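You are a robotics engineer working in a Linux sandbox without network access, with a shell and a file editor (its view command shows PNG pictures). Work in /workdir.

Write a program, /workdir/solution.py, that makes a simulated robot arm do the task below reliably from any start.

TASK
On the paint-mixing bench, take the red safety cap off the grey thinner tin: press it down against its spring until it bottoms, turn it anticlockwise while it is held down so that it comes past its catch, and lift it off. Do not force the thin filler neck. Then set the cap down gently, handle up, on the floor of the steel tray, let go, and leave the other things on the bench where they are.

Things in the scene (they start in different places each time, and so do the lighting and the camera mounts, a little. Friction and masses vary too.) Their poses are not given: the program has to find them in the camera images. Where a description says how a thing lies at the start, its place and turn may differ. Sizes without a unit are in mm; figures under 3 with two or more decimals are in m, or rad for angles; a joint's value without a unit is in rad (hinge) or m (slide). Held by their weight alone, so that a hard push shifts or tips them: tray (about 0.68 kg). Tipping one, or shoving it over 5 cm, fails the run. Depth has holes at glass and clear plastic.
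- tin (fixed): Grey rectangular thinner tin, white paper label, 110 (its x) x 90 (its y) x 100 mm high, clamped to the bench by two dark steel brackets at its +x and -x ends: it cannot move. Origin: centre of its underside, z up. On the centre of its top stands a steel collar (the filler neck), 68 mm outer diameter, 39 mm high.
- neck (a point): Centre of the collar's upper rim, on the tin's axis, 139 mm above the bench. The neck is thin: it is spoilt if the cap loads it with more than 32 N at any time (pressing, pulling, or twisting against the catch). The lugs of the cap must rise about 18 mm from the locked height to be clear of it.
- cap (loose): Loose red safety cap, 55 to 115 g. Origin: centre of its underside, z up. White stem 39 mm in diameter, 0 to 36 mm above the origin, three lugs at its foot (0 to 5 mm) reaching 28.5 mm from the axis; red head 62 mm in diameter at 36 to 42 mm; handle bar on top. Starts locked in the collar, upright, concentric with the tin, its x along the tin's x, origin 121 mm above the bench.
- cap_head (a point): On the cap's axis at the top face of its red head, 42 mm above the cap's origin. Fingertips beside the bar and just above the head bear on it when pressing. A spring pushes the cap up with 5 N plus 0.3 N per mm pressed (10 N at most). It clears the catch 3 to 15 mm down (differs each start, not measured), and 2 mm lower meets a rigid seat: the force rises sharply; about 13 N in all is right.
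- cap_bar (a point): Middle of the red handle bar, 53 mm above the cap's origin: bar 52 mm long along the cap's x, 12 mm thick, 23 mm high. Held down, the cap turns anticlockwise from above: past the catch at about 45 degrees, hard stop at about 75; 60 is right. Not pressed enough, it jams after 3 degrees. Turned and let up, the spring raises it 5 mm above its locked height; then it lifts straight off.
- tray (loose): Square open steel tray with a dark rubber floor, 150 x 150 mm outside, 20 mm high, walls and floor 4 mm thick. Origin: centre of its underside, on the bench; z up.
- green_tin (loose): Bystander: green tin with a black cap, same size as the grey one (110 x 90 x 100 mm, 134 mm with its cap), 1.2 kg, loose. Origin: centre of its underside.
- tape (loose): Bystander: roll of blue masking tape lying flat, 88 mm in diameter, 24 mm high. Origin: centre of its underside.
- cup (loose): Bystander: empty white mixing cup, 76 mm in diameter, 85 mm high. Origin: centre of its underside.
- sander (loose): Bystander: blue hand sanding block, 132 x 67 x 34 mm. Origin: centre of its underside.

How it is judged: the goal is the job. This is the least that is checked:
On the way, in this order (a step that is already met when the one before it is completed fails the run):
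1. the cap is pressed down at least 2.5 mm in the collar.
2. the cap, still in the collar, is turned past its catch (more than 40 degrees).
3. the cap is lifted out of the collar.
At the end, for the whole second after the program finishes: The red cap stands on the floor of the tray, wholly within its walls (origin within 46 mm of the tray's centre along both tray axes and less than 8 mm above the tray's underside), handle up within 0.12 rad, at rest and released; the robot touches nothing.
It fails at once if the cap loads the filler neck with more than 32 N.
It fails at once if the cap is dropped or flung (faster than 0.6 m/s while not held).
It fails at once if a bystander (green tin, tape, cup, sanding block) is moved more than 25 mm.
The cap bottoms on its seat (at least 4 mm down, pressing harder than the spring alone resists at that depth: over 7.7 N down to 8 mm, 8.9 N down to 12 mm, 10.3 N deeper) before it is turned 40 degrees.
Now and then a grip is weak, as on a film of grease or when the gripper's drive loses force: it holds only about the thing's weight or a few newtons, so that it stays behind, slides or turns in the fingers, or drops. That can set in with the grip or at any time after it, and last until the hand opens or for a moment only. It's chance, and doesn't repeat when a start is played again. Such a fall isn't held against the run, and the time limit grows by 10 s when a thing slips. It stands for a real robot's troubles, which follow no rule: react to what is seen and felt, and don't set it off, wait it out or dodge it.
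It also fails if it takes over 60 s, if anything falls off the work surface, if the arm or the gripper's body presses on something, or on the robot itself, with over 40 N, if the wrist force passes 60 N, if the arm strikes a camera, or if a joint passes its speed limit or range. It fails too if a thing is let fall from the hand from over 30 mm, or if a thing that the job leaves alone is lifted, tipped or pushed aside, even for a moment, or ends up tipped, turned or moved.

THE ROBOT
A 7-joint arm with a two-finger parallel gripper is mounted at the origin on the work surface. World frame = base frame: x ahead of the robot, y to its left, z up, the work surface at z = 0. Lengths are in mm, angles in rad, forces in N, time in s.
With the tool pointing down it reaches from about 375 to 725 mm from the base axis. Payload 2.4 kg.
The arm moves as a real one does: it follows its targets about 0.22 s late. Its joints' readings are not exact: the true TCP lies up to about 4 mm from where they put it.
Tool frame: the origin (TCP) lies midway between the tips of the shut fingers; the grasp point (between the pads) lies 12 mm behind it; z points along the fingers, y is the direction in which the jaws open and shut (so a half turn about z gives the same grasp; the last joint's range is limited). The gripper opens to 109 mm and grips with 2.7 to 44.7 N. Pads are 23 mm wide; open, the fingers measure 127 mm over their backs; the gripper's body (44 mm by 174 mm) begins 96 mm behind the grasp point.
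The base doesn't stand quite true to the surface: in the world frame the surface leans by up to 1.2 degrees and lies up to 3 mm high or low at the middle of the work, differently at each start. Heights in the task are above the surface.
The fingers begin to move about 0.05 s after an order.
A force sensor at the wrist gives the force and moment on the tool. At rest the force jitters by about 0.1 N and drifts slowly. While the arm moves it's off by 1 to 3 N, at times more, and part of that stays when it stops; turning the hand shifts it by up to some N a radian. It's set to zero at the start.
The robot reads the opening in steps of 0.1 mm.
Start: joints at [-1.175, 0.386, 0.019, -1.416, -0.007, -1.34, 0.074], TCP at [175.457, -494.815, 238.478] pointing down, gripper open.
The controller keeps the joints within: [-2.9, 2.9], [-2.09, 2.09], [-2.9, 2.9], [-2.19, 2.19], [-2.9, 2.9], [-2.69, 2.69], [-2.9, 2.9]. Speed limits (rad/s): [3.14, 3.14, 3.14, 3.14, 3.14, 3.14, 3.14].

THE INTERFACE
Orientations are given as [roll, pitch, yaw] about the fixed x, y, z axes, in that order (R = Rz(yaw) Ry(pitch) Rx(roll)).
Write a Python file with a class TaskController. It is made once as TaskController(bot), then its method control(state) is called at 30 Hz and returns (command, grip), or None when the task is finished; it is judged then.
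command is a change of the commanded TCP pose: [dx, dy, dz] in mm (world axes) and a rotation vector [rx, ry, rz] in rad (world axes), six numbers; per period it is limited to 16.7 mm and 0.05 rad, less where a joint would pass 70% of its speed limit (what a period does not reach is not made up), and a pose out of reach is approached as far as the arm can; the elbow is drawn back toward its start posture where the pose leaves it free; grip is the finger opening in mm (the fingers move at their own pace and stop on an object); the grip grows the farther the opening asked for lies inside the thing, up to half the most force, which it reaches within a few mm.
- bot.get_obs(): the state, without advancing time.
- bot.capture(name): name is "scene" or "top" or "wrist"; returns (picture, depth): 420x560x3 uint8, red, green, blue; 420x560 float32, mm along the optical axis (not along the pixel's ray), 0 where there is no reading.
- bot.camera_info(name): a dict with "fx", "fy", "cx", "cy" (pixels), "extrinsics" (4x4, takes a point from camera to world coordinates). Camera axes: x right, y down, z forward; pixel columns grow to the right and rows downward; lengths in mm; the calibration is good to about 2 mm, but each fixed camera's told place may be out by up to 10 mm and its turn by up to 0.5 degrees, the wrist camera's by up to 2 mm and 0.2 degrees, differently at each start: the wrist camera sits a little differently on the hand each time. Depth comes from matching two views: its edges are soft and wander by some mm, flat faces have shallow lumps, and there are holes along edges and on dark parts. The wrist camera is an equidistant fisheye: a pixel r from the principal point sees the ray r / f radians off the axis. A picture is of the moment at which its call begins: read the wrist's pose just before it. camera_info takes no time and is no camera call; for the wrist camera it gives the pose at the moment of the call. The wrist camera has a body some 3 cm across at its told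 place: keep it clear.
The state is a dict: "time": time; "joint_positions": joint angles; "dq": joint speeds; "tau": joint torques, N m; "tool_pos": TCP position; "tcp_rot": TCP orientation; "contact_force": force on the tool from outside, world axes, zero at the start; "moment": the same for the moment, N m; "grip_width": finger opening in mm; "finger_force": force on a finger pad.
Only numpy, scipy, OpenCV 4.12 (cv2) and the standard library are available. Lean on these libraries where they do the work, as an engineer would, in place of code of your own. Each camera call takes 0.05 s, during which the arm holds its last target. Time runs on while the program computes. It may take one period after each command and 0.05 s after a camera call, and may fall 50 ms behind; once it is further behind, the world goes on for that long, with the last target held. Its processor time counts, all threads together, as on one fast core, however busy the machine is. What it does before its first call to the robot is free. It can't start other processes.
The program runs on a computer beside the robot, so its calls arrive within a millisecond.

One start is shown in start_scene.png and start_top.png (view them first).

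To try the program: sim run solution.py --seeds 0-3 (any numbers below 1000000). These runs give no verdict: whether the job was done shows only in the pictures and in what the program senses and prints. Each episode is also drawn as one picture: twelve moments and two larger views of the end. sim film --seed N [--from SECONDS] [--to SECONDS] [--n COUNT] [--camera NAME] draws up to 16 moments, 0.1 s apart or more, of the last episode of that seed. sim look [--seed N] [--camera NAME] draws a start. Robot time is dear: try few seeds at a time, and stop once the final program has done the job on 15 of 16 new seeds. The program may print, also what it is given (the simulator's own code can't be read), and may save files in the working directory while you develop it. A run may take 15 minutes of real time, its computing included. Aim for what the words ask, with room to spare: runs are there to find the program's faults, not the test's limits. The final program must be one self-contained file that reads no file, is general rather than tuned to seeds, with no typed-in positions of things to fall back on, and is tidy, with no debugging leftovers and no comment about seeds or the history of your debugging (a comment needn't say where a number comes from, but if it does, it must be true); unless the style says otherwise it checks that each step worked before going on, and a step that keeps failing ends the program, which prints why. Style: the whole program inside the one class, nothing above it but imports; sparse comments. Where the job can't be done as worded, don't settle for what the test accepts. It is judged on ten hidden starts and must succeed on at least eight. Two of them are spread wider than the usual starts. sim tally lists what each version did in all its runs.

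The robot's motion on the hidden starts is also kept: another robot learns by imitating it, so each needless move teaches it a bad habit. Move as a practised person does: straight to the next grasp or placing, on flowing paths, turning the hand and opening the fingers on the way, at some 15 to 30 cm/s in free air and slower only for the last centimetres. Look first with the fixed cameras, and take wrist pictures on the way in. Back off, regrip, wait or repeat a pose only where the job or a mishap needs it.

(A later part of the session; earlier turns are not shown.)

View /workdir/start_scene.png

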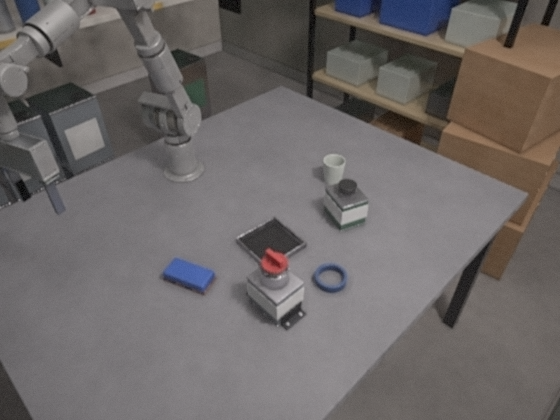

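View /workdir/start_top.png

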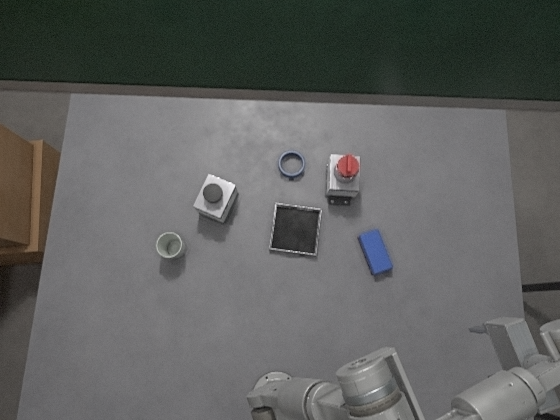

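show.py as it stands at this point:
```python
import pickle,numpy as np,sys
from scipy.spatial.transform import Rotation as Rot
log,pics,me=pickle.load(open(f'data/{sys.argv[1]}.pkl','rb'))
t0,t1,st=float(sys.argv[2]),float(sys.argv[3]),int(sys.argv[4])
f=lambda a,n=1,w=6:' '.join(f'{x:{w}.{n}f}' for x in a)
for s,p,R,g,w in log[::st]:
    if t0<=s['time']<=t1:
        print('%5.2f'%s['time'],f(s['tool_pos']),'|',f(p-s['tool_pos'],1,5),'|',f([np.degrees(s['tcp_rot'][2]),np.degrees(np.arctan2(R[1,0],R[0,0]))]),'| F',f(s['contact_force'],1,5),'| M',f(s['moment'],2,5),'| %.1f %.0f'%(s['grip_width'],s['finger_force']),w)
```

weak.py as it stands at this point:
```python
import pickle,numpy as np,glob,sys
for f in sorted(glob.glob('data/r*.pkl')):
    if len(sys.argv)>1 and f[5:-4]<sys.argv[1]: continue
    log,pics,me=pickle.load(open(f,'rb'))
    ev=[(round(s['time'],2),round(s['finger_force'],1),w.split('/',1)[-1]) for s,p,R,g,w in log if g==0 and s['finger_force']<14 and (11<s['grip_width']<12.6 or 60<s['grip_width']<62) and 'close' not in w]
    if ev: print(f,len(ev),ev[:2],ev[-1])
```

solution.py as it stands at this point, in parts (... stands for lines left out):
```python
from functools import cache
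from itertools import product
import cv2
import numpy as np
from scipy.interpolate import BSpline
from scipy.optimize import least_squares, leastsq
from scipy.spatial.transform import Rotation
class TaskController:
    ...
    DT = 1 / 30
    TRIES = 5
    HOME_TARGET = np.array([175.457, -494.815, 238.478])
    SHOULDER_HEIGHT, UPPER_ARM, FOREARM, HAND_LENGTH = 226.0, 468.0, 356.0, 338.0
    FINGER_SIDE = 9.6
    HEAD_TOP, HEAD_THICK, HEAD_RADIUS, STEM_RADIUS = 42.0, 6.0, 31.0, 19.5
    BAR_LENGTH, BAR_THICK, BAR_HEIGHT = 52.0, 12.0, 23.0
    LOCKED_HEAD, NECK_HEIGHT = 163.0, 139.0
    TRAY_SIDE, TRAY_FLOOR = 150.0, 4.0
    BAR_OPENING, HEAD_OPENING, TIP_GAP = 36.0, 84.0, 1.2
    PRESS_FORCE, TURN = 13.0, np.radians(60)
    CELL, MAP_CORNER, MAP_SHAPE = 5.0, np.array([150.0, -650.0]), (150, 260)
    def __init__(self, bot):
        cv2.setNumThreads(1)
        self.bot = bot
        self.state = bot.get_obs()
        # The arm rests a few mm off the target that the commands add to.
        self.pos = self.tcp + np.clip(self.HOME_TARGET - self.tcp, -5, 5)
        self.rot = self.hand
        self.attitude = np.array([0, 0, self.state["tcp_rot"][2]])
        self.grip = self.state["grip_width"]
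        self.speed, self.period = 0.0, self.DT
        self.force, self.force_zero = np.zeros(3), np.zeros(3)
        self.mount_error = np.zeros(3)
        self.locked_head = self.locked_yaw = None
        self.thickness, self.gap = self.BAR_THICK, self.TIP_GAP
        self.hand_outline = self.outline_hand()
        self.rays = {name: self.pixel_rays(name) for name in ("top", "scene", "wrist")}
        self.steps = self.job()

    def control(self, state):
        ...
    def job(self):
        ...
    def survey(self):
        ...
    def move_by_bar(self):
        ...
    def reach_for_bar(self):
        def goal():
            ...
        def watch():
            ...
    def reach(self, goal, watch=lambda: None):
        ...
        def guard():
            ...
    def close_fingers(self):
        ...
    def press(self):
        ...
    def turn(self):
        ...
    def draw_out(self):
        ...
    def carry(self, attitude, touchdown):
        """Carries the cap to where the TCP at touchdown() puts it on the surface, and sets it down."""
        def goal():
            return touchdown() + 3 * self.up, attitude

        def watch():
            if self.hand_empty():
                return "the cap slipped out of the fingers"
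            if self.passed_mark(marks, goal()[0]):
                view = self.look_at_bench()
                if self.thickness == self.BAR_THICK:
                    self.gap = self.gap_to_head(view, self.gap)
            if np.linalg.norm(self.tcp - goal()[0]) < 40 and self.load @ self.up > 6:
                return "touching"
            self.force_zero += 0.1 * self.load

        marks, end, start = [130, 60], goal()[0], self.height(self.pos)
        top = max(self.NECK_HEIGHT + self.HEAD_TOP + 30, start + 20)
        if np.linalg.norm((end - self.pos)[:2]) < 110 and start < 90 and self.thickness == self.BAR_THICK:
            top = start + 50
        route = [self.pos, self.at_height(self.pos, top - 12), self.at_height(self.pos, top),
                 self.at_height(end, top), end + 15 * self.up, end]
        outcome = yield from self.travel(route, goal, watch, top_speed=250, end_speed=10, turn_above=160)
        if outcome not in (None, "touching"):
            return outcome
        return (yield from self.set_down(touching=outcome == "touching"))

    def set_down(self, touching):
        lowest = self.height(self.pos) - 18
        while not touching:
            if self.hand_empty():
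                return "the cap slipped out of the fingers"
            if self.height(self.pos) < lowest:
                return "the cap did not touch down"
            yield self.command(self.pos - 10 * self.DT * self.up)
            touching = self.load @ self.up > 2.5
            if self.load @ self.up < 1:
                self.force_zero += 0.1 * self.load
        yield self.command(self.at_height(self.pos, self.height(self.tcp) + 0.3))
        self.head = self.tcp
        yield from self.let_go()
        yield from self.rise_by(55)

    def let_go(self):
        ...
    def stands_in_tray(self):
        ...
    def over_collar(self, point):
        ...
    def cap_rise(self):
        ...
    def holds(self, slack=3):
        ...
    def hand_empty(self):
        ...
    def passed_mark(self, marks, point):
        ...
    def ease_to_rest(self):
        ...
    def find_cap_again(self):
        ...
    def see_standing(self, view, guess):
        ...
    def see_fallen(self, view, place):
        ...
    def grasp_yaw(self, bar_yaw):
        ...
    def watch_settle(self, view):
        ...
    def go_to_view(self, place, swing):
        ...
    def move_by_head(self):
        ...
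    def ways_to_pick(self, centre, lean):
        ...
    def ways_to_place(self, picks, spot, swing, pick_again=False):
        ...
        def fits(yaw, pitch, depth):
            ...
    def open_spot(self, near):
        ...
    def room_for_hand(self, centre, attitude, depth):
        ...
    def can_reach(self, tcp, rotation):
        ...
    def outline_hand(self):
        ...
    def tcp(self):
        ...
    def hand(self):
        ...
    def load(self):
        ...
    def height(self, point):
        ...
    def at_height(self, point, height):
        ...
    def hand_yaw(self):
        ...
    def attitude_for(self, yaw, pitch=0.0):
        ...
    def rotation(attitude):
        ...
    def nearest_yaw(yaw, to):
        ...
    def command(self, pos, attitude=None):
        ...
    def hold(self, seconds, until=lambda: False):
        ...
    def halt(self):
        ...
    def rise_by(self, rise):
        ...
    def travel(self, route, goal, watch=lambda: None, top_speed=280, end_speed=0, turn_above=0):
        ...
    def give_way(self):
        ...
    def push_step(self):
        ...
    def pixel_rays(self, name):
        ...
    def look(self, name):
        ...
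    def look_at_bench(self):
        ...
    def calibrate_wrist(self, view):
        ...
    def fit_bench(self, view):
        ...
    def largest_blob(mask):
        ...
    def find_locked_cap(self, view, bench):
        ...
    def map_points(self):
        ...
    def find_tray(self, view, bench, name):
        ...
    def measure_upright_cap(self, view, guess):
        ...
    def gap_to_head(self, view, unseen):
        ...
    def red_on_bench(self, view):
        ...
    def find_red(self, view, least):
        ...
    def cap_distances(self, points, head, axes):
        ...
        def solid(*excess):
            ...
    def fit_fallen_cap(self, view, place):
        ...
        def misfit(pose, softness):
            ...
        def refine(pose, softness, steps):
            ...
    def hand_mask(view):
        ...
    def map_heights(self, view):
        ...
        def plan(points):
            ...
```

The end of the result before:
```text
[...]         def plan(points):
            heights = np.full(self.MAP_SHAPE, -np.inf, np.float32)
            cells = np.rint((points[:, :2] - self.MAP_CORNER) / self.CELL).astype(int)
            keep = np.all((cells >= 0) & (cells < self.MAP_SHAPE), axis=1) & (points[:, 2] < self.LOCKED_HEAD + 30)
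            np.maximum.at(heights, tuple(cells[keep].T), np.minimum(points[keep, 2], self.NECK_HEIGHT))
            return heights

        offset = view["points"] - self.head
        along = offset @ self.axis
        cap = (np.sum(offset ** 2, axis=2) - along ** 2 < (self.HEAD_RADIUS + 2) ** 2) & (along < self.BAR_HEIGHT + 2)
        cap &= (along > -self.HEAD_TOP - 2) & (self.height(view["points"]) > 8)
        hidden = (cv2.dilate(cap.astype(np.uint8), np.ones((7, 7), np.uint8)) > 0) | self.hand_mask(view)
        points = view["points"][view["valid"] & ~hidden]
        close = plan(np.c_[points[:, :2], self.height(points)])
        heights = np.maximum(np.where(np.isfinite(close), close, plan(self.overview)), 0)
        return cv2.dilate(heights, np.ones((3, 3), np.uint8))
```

```bash
cd /workdir; python3 show.py r18820989 3.6 6.1 2; echo; python3 show.py r19258217 3.4 4.4 1; echo;  python3 show.py r19288862 11.8 12.8 2
```

```text
 3.62  579.2   88.5  171.4 |  -0.4   3.2 -12.0 |  -27.5  -26.9 | F   1.0   0.0   0.3 | M  0.02 -0.00 -0.01 | 36.0 0 move_by_bar/reach_for_bar/reach/hold
 3.69  579.4   89.5  166.7 |  -0.6   2.1  -7.2 |  -27.3  -26.9 | F  -0.6   0.8   0.3 | M  0.01 -0.00  0.01 | 36.0 0 move_by_bar/reach_for_bar/reach/hold
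 3.76  579.2   90.2  163.7 |  -0.4   1.4  -4.2 |  -27.2  -26.9 | F   0.3   0.3   0.0 | M  0.02  0.00 -0.00 | 36.0 0 move_by_bar/close_fingers
 3.83  579.1   90.7  161.9 |  -0.3   1.0  -2.5 |  -27.2  -26.9 | F   0.7  -0.3  -0.4 | M  0.01 -0.00 -0.00 | 35.5 0 move_by_bar/close_fingers
 3.89  579.1   91.0  160.9 |  -0.3   0.6  -1.5 |  -27.1  -26.9 | F   0.5   0.1  -0.1 | M  0.01  0.01 -0.00 | 29.0 0 move_by_bar/close_fingers
 3.96  578.9   91.3  160.3 |  -0.1   0.4  -0.8 |  -27.1  -26.9 | F   0.4   0.4   0.3 | M  0.00  0.00 -0.01 | 20.0 0 move_by_bar/close_fingers
 4.03  577.7   90.3  159.9 |   1.1   1.3  -0.5 |  -27.1  -26.9 | F  -0.0  -1.3   2.4 | M -0.11 -0.15  0.01 | 12.0 22 move_by_bar/close_fingers
 4.09  577.7   90.4  159.8 |   1.1   1.2  -2.4 |  -27.0  -26.9 | F   0.2  -1.1   4.4 | M -0.15 -0.06  0.00 | 12.0 22 move_by_bar/press
 4.16  577.7   90.4  159.6 |   1.1   1.1  -3.0 |  -27.0  -26.9 | F   0.1  -1.3   4.4 | M -0.19 -0.01 -0.01 | 12.0 22 move_by_bar/press
 4.22  577.8   90.4  158.9 |   1.0   1.1  -3.0 |  -27.0  -26.9 | F  -0.3  -0.9   4.9 | M -0.23  0.08  0.00 | 12.0 22 move_by_bar/press
 4.29  577.9   90.7  158.1 |   0.8   0.8  -3.1 |  -27.1  -26.9 | F  -0.4  -0.8   4.2 | M -0.19  0.11 -0.01 | 12.0 22 move_by_bar/press
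 4.36  578.1   91.0  157.3 |   0.6   0.4  -3.0 |  -27.1  -26.9 | F   0.3  -1.1   4.8 | M -0.19  0.12 -0.01 | 12.0 22 move_by_bar/press
 4.42  578.3   91.2  156.6 |   0.4   0.2  -3.0 |  -27.1  -26.9 | F  -0.1  -1.0   5.1 | M -0.19  0.17 -0.01 | 12.0 22 move_by_bar/press
 4.49  578.4   91.3  155.8 |   0.3   0.1  -3.0 |  -27.1  -26.9 | F  -0.4  -1.0   5.5 | M -0.18  0.21 -0.00 | 12.0 22 move_by_bar/press
 4.56  578.7   91.5  155.1 |  -0.1  -0.1  -3.1 |  -27.4  -26.9 | F   0.1  -1.0   5.6 | M -0.16  0.08 -0.08 | 12.0 13 move_by_bar/press
 4.62  578.7   91.4  154.5 |  -0.1  -0.1  -3.3 |  -27.3  -26.9 | F  -1.1  -0.8   5.7 | M -0.15  0.17 -0.01 | 12.0 8 move_by_bar/press
 4.69  578.9   91.5  153.9 |  -0.3  -0.2  -3.5 |  -27.3  -26.9 | F  -0.8  -1.0   5.6 | M -0.15  0.20 -0.01 | 12.0 7 move_by_bar/press
 4.76  579.1   91.5  153.3 |  -0.5  -0.3  -3.7 |  -27.2  -26.9 | F  -0.8  -0.5   5.7 | M -0.15  0.22 -0.01 | 12.0 7 move_by_bar/press
 4.83  579.2   91.5  152.8 |  -0.7  -0.3  -3.9 |  -27.1  -26.9 | F  -1.0  -0.5   6.1 | M -0.16  0.27  0.00 | 12.0 7 move_by_bar/press
 4.89  579.4   91.4  152.2 |  -0.9  -0.2  -3.9 |  -27.1  -26.9 | F  -1.1  -0.9   8.0 | M -0.20  0.29 -0.00 | 12.0 8 move_by_bar/press
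 4.96  579.9   91.0  152.2 |  -1.5   0.1  -4.0 |  -27.1  -26.9 | F  -0.8  -1.1  10.6 | M -0.09  0.30  0.01 | 12.0 8 move_by_bar/press
 5.03  580.4   90.7  152.1 |  -2.0   0.4  -3.8 |  -27.0  -26.9 | F  -1.2  -1.0  12.8 | M -0.01  0.27 -0.01 | 12.0 8 move_by_bar/press
 5.09  580.7   90.5  152.1 |  -2.4   0.6  -3.5 |  -27.0  -26.4 | F  -1.6  -0.5  14.4 | M  0.03  0.22 -0.01 | 12.1 9 move_by_bar/turn
 5.16  580.7   90.4  152.1 |  -2.5   0.6  -3.3 |  -27.0  -25.0 | F  -1.0  -0.5  15.0 | M  0.05  0.20 -0.01 | 11.8 32 move_by_bar/turn
 5.22  580.7   90.4  152.1 |  -2.5   0.6  -3.2 |  -27.0  -23.3 | F  -0.7  -0.3  14.7 | M  0.05  0.17 -0.02 | 12.0 33 move_by_bar/turn
 5.29  580.8   90.4  152.1 |  -2.7   0.6  -3.2 |  -26.4  -21.6 | F  -0.1  -0.7  14.4 | M  0.06  0.08 -0.02 | 12.0 32 move_by_bar/turn
 5.36  581.0   90.4  152.1 |  -2.8   0.6  -3.2 |  -25.4  -19.9 | F   0.1  -0.6  14.1 | M  0.04 -0.01 -0.04 | 11.8 32 move_by_bar/turn
 5.42  581.2   90.4  152.1 |  -3.0   0.6  -3.1 |  -24.2  -18.2 | F   0.4  -0.9  14.6 | M -0.04 -0.02 -0.03 | 12.0 32 move_by_bar/turn
 5.49  581.4   90.4  152.1 |  -3.2   0.6  -3.1 |  -22.7  -16.2 | F   0.7  -1.2  13.5 | M -0.10 -0.04 -0.04 | 12.0 32 move_by_bar/turn
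 5.56  581.5   90.4  152.1 |  -3.4   0.5  -3.1 |  -21.2  -13.6 | F   0.5  -0.9  14.0 | M -0.11 -0.03 -0.08 | 12.0 32 move_by_bar/turn
 5.62  581.5   90.4  152.1 |  -3.4   0.5  -2.9 |  -19.4  -10.1 | F  -1.0  -1.4  14.8 | M -0.15  0.25 -0.09 | 12.0 33 move_by_bar/turn
 5.69  581.4   90.3  152.1 |  -3.3   0.5  -2.5 |  -17.4   -6.3 | F  -2.1  -2.3  17.1 | M -0.12  0.48 -0.10 | 12.0 33 move_by_bar/turn
 5.76  581.2   90.4  152.1 |  -3.3   0.3  -2.0 |  -14.8   -2.5 | F  -2.5  -2.7  18.3 | M -0.12  0.57 -0.10 | 12.0 33 move_by_bar/turn
 5.83  581.1   90.4  152.1 |  -3.3   0.1  -1.9 |  -11.8    1.3 | F  -2.8  -2.2  17.0 | M -0.13  0.59 -0.10 | 12.0 33 move_by_bar/turn
 5.89  580.9   90.6  152.1 |  -3.3  -0.2  -1.6 |   -8.5    5.1 | F  -1.9  -1.3  16.9 | M -0.08  0.51 -0.07 | 12.0 33 move_by_bar/turn
 5.96  580.8   90.8  152.2 |  -3.3  -0.4  -1.7 |   -4.9    9.0 | F  -1.7  -1.1  15.4 | M -0.06  0.43 -0.07 | 12.0 32 move_by_bar/turn
 6.03  580.8   90.1  152.2 |  -3.4   0.2  -1.8 |   -1.2   12.8 | F  -1.2  -2.6  13.9 | M -0.30  0.33 -0.04 | 14.6 9 move_by_bar/turn
 6.09  581.0   89.3  152.2 |  -3.6   1.0   0.4 |    2.5   12.8 | F  -0.6  -2.4  14.8 | M -0.32  0.12 -0.05 | 16.4 9 ease_to_rest

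 3.40  653.3 -174.7  163.9 |   0.3   0.1  -1.8 |  -14.0  -14.1 | F   0.7  -0.2  -0.2 | M  0.00  0.00  0.00 | 32.8 0 move_by_bar/close_fingers
 3.43  653.4 -174.7  163.5 |   0.2   0.1  -1.4 |  -14.0  -14.1 | F   0.6  -0.1   0.1 | M  0.00 -0.01 -0.00 | 29.0 0 move_by_bar/close_fingers
 3.47  653.4 -174.7  163.2 |   0.2   0.1  -1.1 |  -14.0  -14.1 | F   0.5   0.1   0.3 | M  0.00  0.01  0.01 | 24.7 0 move_by_bar/close_fingers
 3.50  653.4 -174.7  162.9 |   0.2   0.1  -0.9 |  -14.0  -14.1 | F   0.1   0.1   0.2 | M  0.01 -0.01 -0.00 | 20.0 0 move_by_bar/close_fingers
 3.53  653.4 -174.7  162.8 |   0.2   0.1  -0.7 |  -14.0  -14.1 | F   0.3   0.1   0.5 | M -0.00  0.01  0.00 | 15.3 0 move_by_bar/close_fingers
 3.57  653.4 -174.6  162.6 |   0.2   0.0  -0.5 |  -14.0  -14.1 | F   0.4   0.0   2.4 | M  0.07  0.01  0.00 | 11.8 22 move_by_bar/close_fingers
 3.60  653.4 -174.7  162.6 |   0.2   0.1  -2.3 |  -14.0  -14.1 | F   0.6  -0.2   2.6 | M  0.08 -0.02 -0.00 | 11.8 22 move_by_bar/press
 3.63  653.3 -174.7  162.6 |   0.2   0.1  -2.7 |  -14.0  -14.1 | F   0.8  -0.2   3.0 | M  0.08 -0.02 -0.00 | 11.8 22 move_by_bar/press
 3.67  653.4 -174.6  162.5 |   0.2   0.0  -2.9 |  -14.0  -14.1 | F   0.9  -0.0   4.0 | M  0.08 -0.02 -0.01 | 11.8 22 move_by_bar/press
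 3.70  653.4 -174.6  162.5 |   0.2   0.0  -3.2 |  -14.0  -14.1 | F   0.4  -0.2   4.2 | M  0.07 -0.01 -0.01 | 11.8 22 move_by_bar/press
 3.73  653.3 -174.6  162.3 |   0.2   0.0  -3.5 |  -14.0  -14.1 | F   0.3  -0.1   2.8 | M  0.07 -0.03 -0.00 | 11.8 22 move_by_bar/press
 3.77  653.3 -174.6  161.7 |   0.2   0.0  -3.5 |  -14.0  -14.1 | F   0.0   0.2   1.2 | M  0.01  0.01  0.01 | 12.0 7 move_by_bar/press
 3.80  653.4 -174.7  161.1 |   0.1   0.2  -3.4 |  -14.0  -14.1 | F   0.4  -0.6   0.4 | M  0.03 -0.01  0.01 | 12.1 3 move_by_bar/press
 3.83  653.5 -174.7  160.6 |  -0.0   0.2  -3.4 |  -14.0  -14.1 | F   0.1  -0.1  -0.0 | M  0.04 -0.02  0.01 | 12.1 2 move_by_bar/press
 3.87  653.6 -174.7  160.4 |  -0.1   0.2  -3.3 |  -14.0  -14.1 | F  -0.1   0.0   3.6 | M  0.15  0.10 -0.00 | 12.0 22 move_by_bar/press
 3.90  653.7 -174.7  160.4 |  -0.1   0.2  -3.5 |  -14.0  -14.1 | F  -0.4   0.1   4.3 | M  0.12  0.22  0.01 | 12.0 22 move_by_bar/press
 3.93  653.8 -174.7  160.2 |  -0.3   0.2  -3.6 |  -14.0  -14.1 | F  -0.4  -0.0   4.7 | M  0.09  0.18  0.01 | 12.0 22 move_by_bar/press
 3.97  653.9 -174.7  159.8 |  -0.4   0.2  -3.7 |  -14.0  -14.1 | F  -0.3   0.2   4.7 | M  0.13  0.21  0.00 | 12.0 22 move_by_bar/press
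 4.00  653.9 -174.7  159.4 |  -0.4   0.2  -3.7 |  -14.0  -14.1 | F  -0.1  -0.3   4.8 | M  0.10  0.20  0.01 | 12.0 22 move_by_bar/press
 4.03  653.9 -174.7  159.0 |  -0.4   0.2  -3.6 |  -14.0  -14.1 | F  -0.7  -0.1   4.8 | M  0.12  0.19 -0.01 | 12.0 22 move_by_bar/press
 4.07  653.8 -174.7  158.6 |  -0.4   0.2  -3.6 |  -14.0  -14.1 | F  -0.5  -0.0   4.6 | M  0.10  0.18 -0.00 | 12.0 22 move_by_bar/press
 4.10  653.8 -174.7  158.1 |  -0.4   0.2  -3.5 |  -14.0  -14.1 | F  -0.3   0.0   4.8 | M  0.11  0.17 -0.01 | 12.0 22 move_by_bar/press
 4.13  653.8 -174.7  157.7 |  -0.4   0.2  -3.5 |  -14.0  -14.1 | F  -0.2  -0.2   4.8 | M  0.10  0.16  0.01 | 12.0 22 move_by_bar/press
 4.17  653.8 -174.7  157.3 |  -0.4   0.2  -3.5 |  -14.0  -14.1 | F  -0.0   0.3   4.9 | M  0.10  0.15  0.01 | 12.0 22 move_by_bar/press
 4.20  653.8 -174.7  156.9 |  -0.4   0.2  -3.5 |  -14.0  -14.1 | F  -0.4   0.4   5.0 | M  0.11  0.14 -0.00 | 12.0 22 move_by_bar/press
 4.23  653.8 -174.7  156.5 |  -0.4   0.2  -3.4 |  -14.0  -14.1 | F  -0.3   0.3   5.7 | M  0.10  0.16 -0.01 | 12.0 22 move_by_bar/press
 4.27  653.8 -174.7  156.1 |  -0.4   0.2  -3.4 |  -14.0  -14.1 | F   0.0  -0.1   5.8 | M  0.10  0.18 -0.01 | 12.0 22 move_by_bar/press
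 4.30  653.8 -174.7  155.8 |  -0.4   0.2  -3.5 |  -14.0  -14.1 | F   0.1  -0.1   5.9 | M  0.12  0.17 -0.01 | 12.0 22 move_by_bar/press
 4.33  653.8 -174.7  155.4 |  -0.4   0.2  -3.5 |  -14.0  -14.1 | F  -0.1   0.2   6.0 | M  0.11  0.18  0.00 | 12.0 22 move_by_bar/press
 4.37  653.8 -174.7  155.1 |  -0.4   0.2  -3.5 |  -14.0  -14.1 | F  -0.5   0.0   6.1 | M  0.12  0.16 -0.01 | 12.0 22 move_by_bar/press
 4.40  653.8 -174.7  154.7 |  -0.4   0.2  -3.6 |  -14.0  -14.1 | F   0.1  -0.1   6.2 | M  0.11  0.18  0.00 | 12.0 22 move_by_bar/press

11.82  710.9  102.8   27.0 |  -0.7   0.4  -2.9 |   66.2   66.6 | F  -0.4  -0.0  -0.2 | M -0.40  0.21 -0.02 | 83.5 0 move_by_head/close_fingers
11.88  710.9  103.0   26.1 |  -0.7   0.1  -2.0 |   66.2   66.6 | F  -0.2   0.2  -0.0 | M -0.39  0.19 -0.02 | 77.1 0 move_by_head/close_fingers
11.95  710.8  103.0   25.6 |  -0.6   0.1  -1.4 |   66.1   66.6 | F  -0.4   0.4   0.2 | M -0.38  0.20 -0.01 | 68.1 0 move_by_head/close_fingers
12.02  710.7  102.7   25.2 |  -0.5   0.5  -1.1 |   66.0   66.6 | F   0.3  -0.1   1.0 | M -0.26  0.18  0.02 | 61.2 22 move_by_head/close_fingers
12.08  710.7  102.7   25.1 |  -0.5   0.4   1.0 |   66.0   66.6 | F  -0.3  -0.2   1.7 | M -0.18  0.13  0.01 | 61.2 22 move_by_head/carry/travel
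12.15  710.7  102.7   25.1 |  -0.6   0.5   5.7 |   66.0   66.6 | F  -0.2  -0.4   3.1 | M -0.07  0.09  0.00 | 61.2 22 move_by_head/carry/travel
12.22  710.4  102.6   24.7 |  -0.3   0.6  13.5 |   66.1   66.6 | F   0.3  -0.4   0.5 | M -0.26  0.03 -0.09 | 61.4 15 move_by_head/carry/travel
12.28  709.1  102.8   24.5 |   0.9   0.5  23.6 |   66.0   66.6 | F   0.7   0.2  -0.1 | M -0.40  0.13 -0.07 | 61.5 13 move_by_head/carry/travel
12.35  707.5  103.1   26.7 |   2.4   0.3  34.2 |   65.9   66.6 | F  -0.2  -0.0  -2.3 | M -0.54  0.28 -0.01 | 61.5 13 move_by_head/carry/travel
12.42  707.5  103.2   33.0 |   2.2   0.2  43.3 |   65.9   66.6 | F  -1.0   0.6  -2.5 | M -0.55  0.27 -0.00 | 61.2 22 move_by_head/carry/travel
12.48  708.2  103.3   42.7 |   1.3   0.3  50.2 |   65.9   66.6 | F  -0.2   0.9  -1.3 | M -0.55  0.27 -0.02 | 61.2 22 move_by_head/carry/travel
12.55  708.9  103.6   55.0 |   0.5   0.1  54.5 |   65.9   66.6 | F  -0.1   1.0  -1.5 | M -0.53  0.23  0.00 | 61.2 22 move_by_head/carry/travel
12.62  709.4  103.8   69.2 |  -0.1  -0.0  55.5 |   65.9   66.6 | F  -0.4   0.9  -1.0 | M -0.53  0.23 -0.03 | 61.2 22 move_by_head/carry/travel
12.68  709.6  103.9   84.2 |  -0.4  -0.1  53.8 |   65.9   66.6 | F  -0.1   1.1  -1.6 | M -0.53  0.24 -0.02 | 61.2 22 move_by_head/carry/travel
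12.75  709.3  104.2   99.4 |  -0.2  -0.3  50.0 |   66.0   66.6 | F  -0.4   0.4  -0.3 | M -0.51  0.23 -0.03 | 61.2 22 move_by_head/carry/travel
```

```bash
cd /workdir; cat > noise.py <<'E'
import pickle,numpy as np,glob
out=[]
for f in sorted(glob.glob('data/r*.pkl'))[2:]:
    log,pics,me=pickle.load(open(f,'rb'))
    F=0;Z=0;mx={'fast':0,'slow':0}
    idx=[i for i,l in enumerate(log) if l[4].endswith('set_down')]
    if not idx: continue
    zend=log[idx[-1]][0]['tool_pos'][2]
    for s,p,R,g,w in log:
        F+=.6*(s['contact_force'][2]-F); h=s['tool_pos'][2]-zend
        if 'carry' in w and g==0 and 1<h<45 and s['time']>log[idx[-1]][0]['time']-2: k='fast' if h>4 else 'slow'; mx[k]=max(mx[k],F-Z)
        Z+=.1*(F-Z)
    out.append((round(mx['fast'],1),round(mx['slow'],1),round(max(l[0]['contact_force'][2] for l in log[idx[-1]:idx[-1]+6]),1)))
print(np.array(out).T)
E
python3 noise.py
python3 - <<'E'
s=open('/workdir/solution.py').read()
def rep(a,b,n=1):
    global s
    assert s.count(a)==n,(s.count(a),a)
    s=s.replace(a,b)
def between(a,b,new):
    global s
    i=s.index(a);j=s.index(b,i); s=s[:i]+new+s[j:]
between('        if outcome not in (None, "touching")','        yield self.command(self.at_height(self.pos, self.height(self.tcp) + 0.3))','''        if outcome == "touched early":
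            yield from self.halt()
        elif outcome:
            return outcome
        return (yield from self.set_down(self.height(touchdown())))

    def set_down(self, expected):
        while True:
            above, push = self.height(self.tcp) - expected, self.load @ self.up
            if self.hand_empty():
                return "the cap slipped out of the fingers"
            if above < -15:
                return "the cap did not touch down"
            if push > (2.5 if above < 4 else 6):
                break
            if push < 1:
                self.force_zero += 0.1 * self.load
            yield self.command(self.pos - 10 * self.DT * self.up)
''')
rep('return "touching"','return "touched early"')
rep('''        self.thickness, self.gap = self.BAR_THICK, self.TIP_GAP
''','''        self.thickness, self.gap, self.push_error = self.BAR_THICK, self.TIP_GAP, 0.0
''')
rep('# The arm rests a few mm off the target that the commands add to.','# Commands add to the start target, and the arm rests a few mm off it.')
open('/workdir/solution.py','w').write(s)
E
sed -n '/# Mishaps/,/def travel/p' solution.py; awk 'length>125' solution.py; wc -l solution.py
```

```text
[[ 0.5  0.3  0.5  0.7  0.3  0.4  0.2  1.3  1.   0.5  0.5  0.3  0.6  0.9]
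 [ 0.   0.1  0.   0.   0.5  0.1  0.   0.1  0.   0.1  0.2  0.4  0.1  0.5]
 [13.9 10.6 15.6  8.7  6.4  4.5  5.1  5.5 10.9  9.4  7.8  7.3  4.1 11.1]]
    # Mishaps

    def ease_to_rest(self):
        """Lets a cap held in the collar up with its spring, or down onto it, so that it can be let go."""
        if self.grip > 0 or self.cap_rise() > 25 or not self.holds(slack=10):
            return
        yield from self.hold(0.15)
        pressed = self.load @ self.up > 2.5
        for _ in range(75):
            if (self.load @ self.up > 2.5) != pressed or (self.cap_rise() > 4 if pressed else self.cap_rise() < 7):
                break
            yield self.command(self.pos + (14 if pressed else -20) * self.DT * self.up)
        yield from self.halt()

    def find_cap_again(self):
        for swing in (0, 1.2, -1.2, None):
            view = self.look_at_bench()
            if self.see_standing(view, self.head):
                return
            view, place = yield from self.watch_settle(view)
            if view and (self.see_standing(view, place) or self.see_fallen(view, place)):
                return
            if swing is not None:
                yield from self.go_to_view(place, swing)
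        raise RuntimeError("the cap cannot be found again")

    def see_standing(self, view, guess):
        seen = self.measure_upright_cap(view, guess)
        if not seen or (self.over_collar(seen[0]) > 8 and self.height(seen[0]) > self.HEAD_TOP + 8):
            return False
        self.head, self.axis = seen[0], self.up
        self.yaw = self.grasp_yaw(seen[1])
        return True

    def see_fallen(self, view, place):
        seen = self.fit_fallen_cap(view, place)
        if not seen:
            return False
        self.head, axes = seen
        self.axis, self.yaw = axes[:, 2], self.grasp_yaw(np.arctan2(axes[1, 0], axes[0, 0]))
        self.heights = self.map_heights(view)
        return True

    def grasp_yaw(self, bar_yaw):
        """Of the two hand yaws that fit the bar, the nearer one, unless the last joint would run out of range."""
        azimuth = np.arctan2(self.head[1], self.head[0])
        return self.nearest_yaw(bar_yaw, np.clip(self.attitude[2], azimuth - 0.8, azimuth + 0.8))

    def watch_settle(self, view):
        """A wrist view of the cap at rest and its rough place; only the place if just a fixed camera sees it."""
        place = self.find_red(view, 300)
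        for _ in range(12):
            yield from self.hold(0.2)
            view, last = self.look("wrist"), place
            place = self.find_red(view, 300)
            if place is None or (last is not None and np.linalg.norm(place - last) < 1.5):
                break
        if place is not None:
            return view, place
        for name in ("top", "scene"):
            place = self.find_red(self.look(name), 15)
            if place is not None:
                return None, place
        return None, self.at_height(self.tcp, 180)

    def go_to_view(self, place, swing):
        end = self.at_height(place, max(self.height(place) + 70, self.NECK_HEIGHT + 50))
        end[:2] *= np.clip(np.hypot(*end[:2]), 400, 700) / np.hypot(*end[:2])
        attitude = self.attitude_for(np.arctan2(end[1], end[0]) + swing)
        route = [self.pos, self.at_height(self.pos, max(self.height(end), self.height(self.pos))), end]
        if self.height(self.pos) < self.NECK_HEIGHT:
            route.insert(1, self.at_height(self.pos, self.NECK_HEIGHT))
        yield from self.travel(route, lambda: (end, attitude), turn_above=self.NECK_HEIGHT)
        yield from self.hold(0.3)

    def move_by_head(self):
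        """Rights a fallen cap: takes it by the rim with the hand tilted one way, sets it down tilted the other."""
        centre = self.head - self.HEAD_THICK / 2 * self.axis
        lean = np.arccos(np.clip(self.axis @ self.up, -1, 1))
        picks = list(self.ways_to_pick(centre, lean))
        spot = self.at_height(self.tray, self.TRAY_FLOOR + self.HEAD_TOP - self.HEAD_THICK / 2)
        plans = list(self.ways_to_place(picks, spot, lean))
        if not plans:
            # On its back or facing the wrong way: first lay it on its side where there is room.
            spot = self.at_height(self.open_spot(centre), self.HEAD_RADIUS)
            plans = list(self.ways_to_place(picks, spot, lean - 1.5, pick_again=True))
        if not plans:
            raise RuntimeError("the fallen cap lies where the hand cannot right it")
        _, pick, place, depth = min(plans, key=lambda plan: plan[0])
        self.grip, self.thickness = self.HEAD_OPENING, 2 * self.HEAD_RADIUS
        end = centre + self.rotation(pick).apply([0, 0, depth])
        touchdown = spot + self.rotation(place).apply([0, 0, depth])
        return ((yield from self.reach(lambda: (end, pick))) or (yield from self.close_fingers())
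                or (yield from self.carry(place, lambda: touchdown)))

    def ways_to_pick(self, centre, lean):
        """Yaw, side, tilt toward the handle and reach past the head's centre of each grasp that has room."""
        azimuth = np.arctan2(centre[1], centre[0])
        headings = [np.arctan2(self.axis[1], self.axis[0])] if lean < 3.0 else np.arange(8) * np.pi / 4
        for heading, side, tilt in product(headings, (1, -1), np.radians(np.arange(-20, 61, 10))):
            yaw = azimuth + (heading + np.pi * (side > 0) - azimuth) % (2 * np.pi) - np.pi
            for depth in (12, 6):
                if self.room_for_hand(centre, self.attitude_for(yaw, side * tilt), depth):
                    yield yaw, side, tilt, depth
                    break

    def ways_to_place(self, picks, spot, swing, pick_again=False):
        """Effort, both attitudes and reach of each way to swing the cap up by this angle and put it on the spot."""
        @cache
        def fits(yaw, pitch, depth):
            return self.room_for_hand(spot, self.attitude_for(yaw, pitch), depth)

        yaws = np.arctan2(spot[1], spot[0]) + np.radians(np.arange(-120, 121, 15))
        for (yaw, side, tilt, depth), new_yaw in product(picks, yaws):
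            pitch = side * (tilt - swing)
            if abs(pitch) < 1.15 and fits(new_yaw, pitch, depth) and (not pick_again or fits(new_yaw, side * 0.7, 12)):
                effort = tilt ** 2 + pitch ** 2 + 0.3 * (depth < 12) + 0.2 * (abs(yaw - self.attitude[2]) + abs(new_yaw - yaw))
                yield effort, self.attitude_for(yaw, side * tilt), self.attitude_for(new_yaw, pitch), depth

    def open_spot(self, near):
        x, y = self.map_points()
        taken = (self.heights > 14) | (np.hypot(x - self.tray[0], y - self.tray[1]) < 0.7 * self.TRAY_SIDE)
        room = self.CELL * cv2.distanceTransform((~taken).astype(np.uint8), cv2.DIST_L2, 5)
        merit = np.minimum(room, 130) - 0.1 * np.hypot(x - near[0], y - near[1])
        merit[(abs(np.hypot(x, y) - 530) > 70) | (x < 250)] = -np.inf
        best = np.unravel_index(merit.argmax(), merit.shape)
        return np.array([x[best], y[best], 0])

    def room_for_hand(self, centre, attitude, depth):
        """Whether the arm can bring the open hand straight down to this grasp without touching anything."""
        rotation = self.rotation(attitude)
        tcp = centre + rotation.apply([0, 0, depth])
        if not all(self.can_reach(tcp + [0, 0, lift], rotation) for lift in (0, 170)):
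            return False
        points = tcp + rotation.apply(self.hand_outline)
        cells = np.clip(np.rint((points[:, :2] - self.MAP_CORNER) / self.CELL).astype(int), 0, np.array(self.MAP_SHAPE) - 1)
        return np.all(self.height(points) > self.heights[tuple(cells.T)] + 2)

    def can_reach(self, tcp, rotation):
        wrist = tcp - rotation.apply([0, 0, self.HAND_LENGTH]) - [0, 0, self.SHOULDER_HEIGHT]
        span = np.linalg.norm(wrist)
        if not 420 < span < 790:
            return False
        bend = np.arccos((span ** 2 + self.FOREARM ** 2 - self.UPPER_ARM ** 2) / (2 * span * self.FOREARM))
        forearm = Rotation.from_euler("ZY", [np.arctan2(wrist[1], wrist[0]), np.arccos(wrist[2] / span) + bend])
        roll, pitch, twist = (forearm.inv() * rotation * Rotation.from_euler("z", np.pi)).as_euler("ZYZ")
        return abs(roll) < 1.7 and 0.35 < pitch < 2.0 and abs(twist) < 2.5

    def outline_hand(self):
        """Points on the fingers, the gripper's body, the camera and the wrist, in the tool frame."""
        half = self.HEAD_OPENING / 2
        boxes = [([-12, 12], [-half - 9, -half, half, half + 9], np.linspace(-100, 0, 11)),
                 ([-26, 26], np.linspace(-91, 91, 13), np.linspace(-200, -100, 6)),
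                 ([60, 100], [-38, -18, 2], [-195, -175, -155]),
                 ([-55, 55], [-55, 0, 55], [-340, -290, -240])]
        return np.vstack([np.stack(np.meshgrid(*box), axis=-1).reshape(-1, 3) for box in boxes])

    # Moving

    @property
    def tcp(self):
        return np.array(self.state["tool_pos"], float)

    @property
    def hand(self):
        return Rotation.from_euler("xyz", self.state["tcp_rot"])

    @property
    def load(self):
        return self.force - self.force_zero

    def height(self, point):
        return point @ self.up - self.bench_offset

    def at_height(self, point, height):
        return point + (height - self.height(point)) * self.up

    def hand_yaw(self):
        return self.attitude[2] - (self.rot * self.hand.inv()).as_rotvec() @ self.up

    def attitude_for(self, yaw, pitch=0.0):
        """Square to the bench, then pitched about the line of the jaws."""
        return np.array([-self.up[1] - pitch * np.sin(yaw), self.up[0] + pitch * np.cos(yaw), yaw])

    @staticmethod
    def rotation(attitude):
        return Rotation.from_rotvec([*attitude[:2], 0]) * Rotation.from_euler("xyz", [np.pi, 0, attitude[2]])

    @staticmethod
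    def nearest_yaw(yaw, to):
        return to + (yaw - to + np.pi / 2) % np.pi - np.pi / 2

    def command(self, pos, attitude=None):
        if attitude is not None:
            self.attitude = attitude
        move, turn = pos - self.pos, (self.rotation(self.attitude) * self.rot.inv()).as_rotvec()
        move = move / max(1, np.linalg.norm(move) / 16)
        turn = turn / max(1, np.linalg.norm(turn) / 0.048)
        self.pos, self.rot = self.pos + move, Rotation.from_rotvec(turn) * self.rot
        return np.r_[move, turn], float(self.grip)

    def hold(self, seconds, until=lambda: False):
        self.speed = 0.0
        for _ in range(round(seconds / self.DT)):
            if until():
                return
            yield self.command(self.pos)

    def halt(self):
        """Takes the target's height and yaw back to where the trailing arm now is."""
        end = self.at_height(self.pos, self.height(self.tcp))
        self.attitude, self.speed = np.r_[self.attitude[:2], self.hand_yaw()], 0.0
        while np.linalg.norm(end - self.pos) > 0.1:
            yield self.command(end)

    def rise_by(self, rise):
        if rise > 1:
            end = self.pos + rise * self.up
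            yield from self.travel([self.pos, end], lambda: (end, self.attitude))
            yield from self.hold(0.4, until=lambda: (self.pos - self.tcp) @ self.up < 12)

    def travel(self, route, goal, watch=lambda: None, top_speed=280, end_speed=0, turn_above=0):
                effort = tilt ** 2 + pitch ** 2 + 0.3 * (depth < 12) + 0.2 * (abs(yaw - self.attitude[2]) + abs(new_yaw - yaw))
791 solution.py
```

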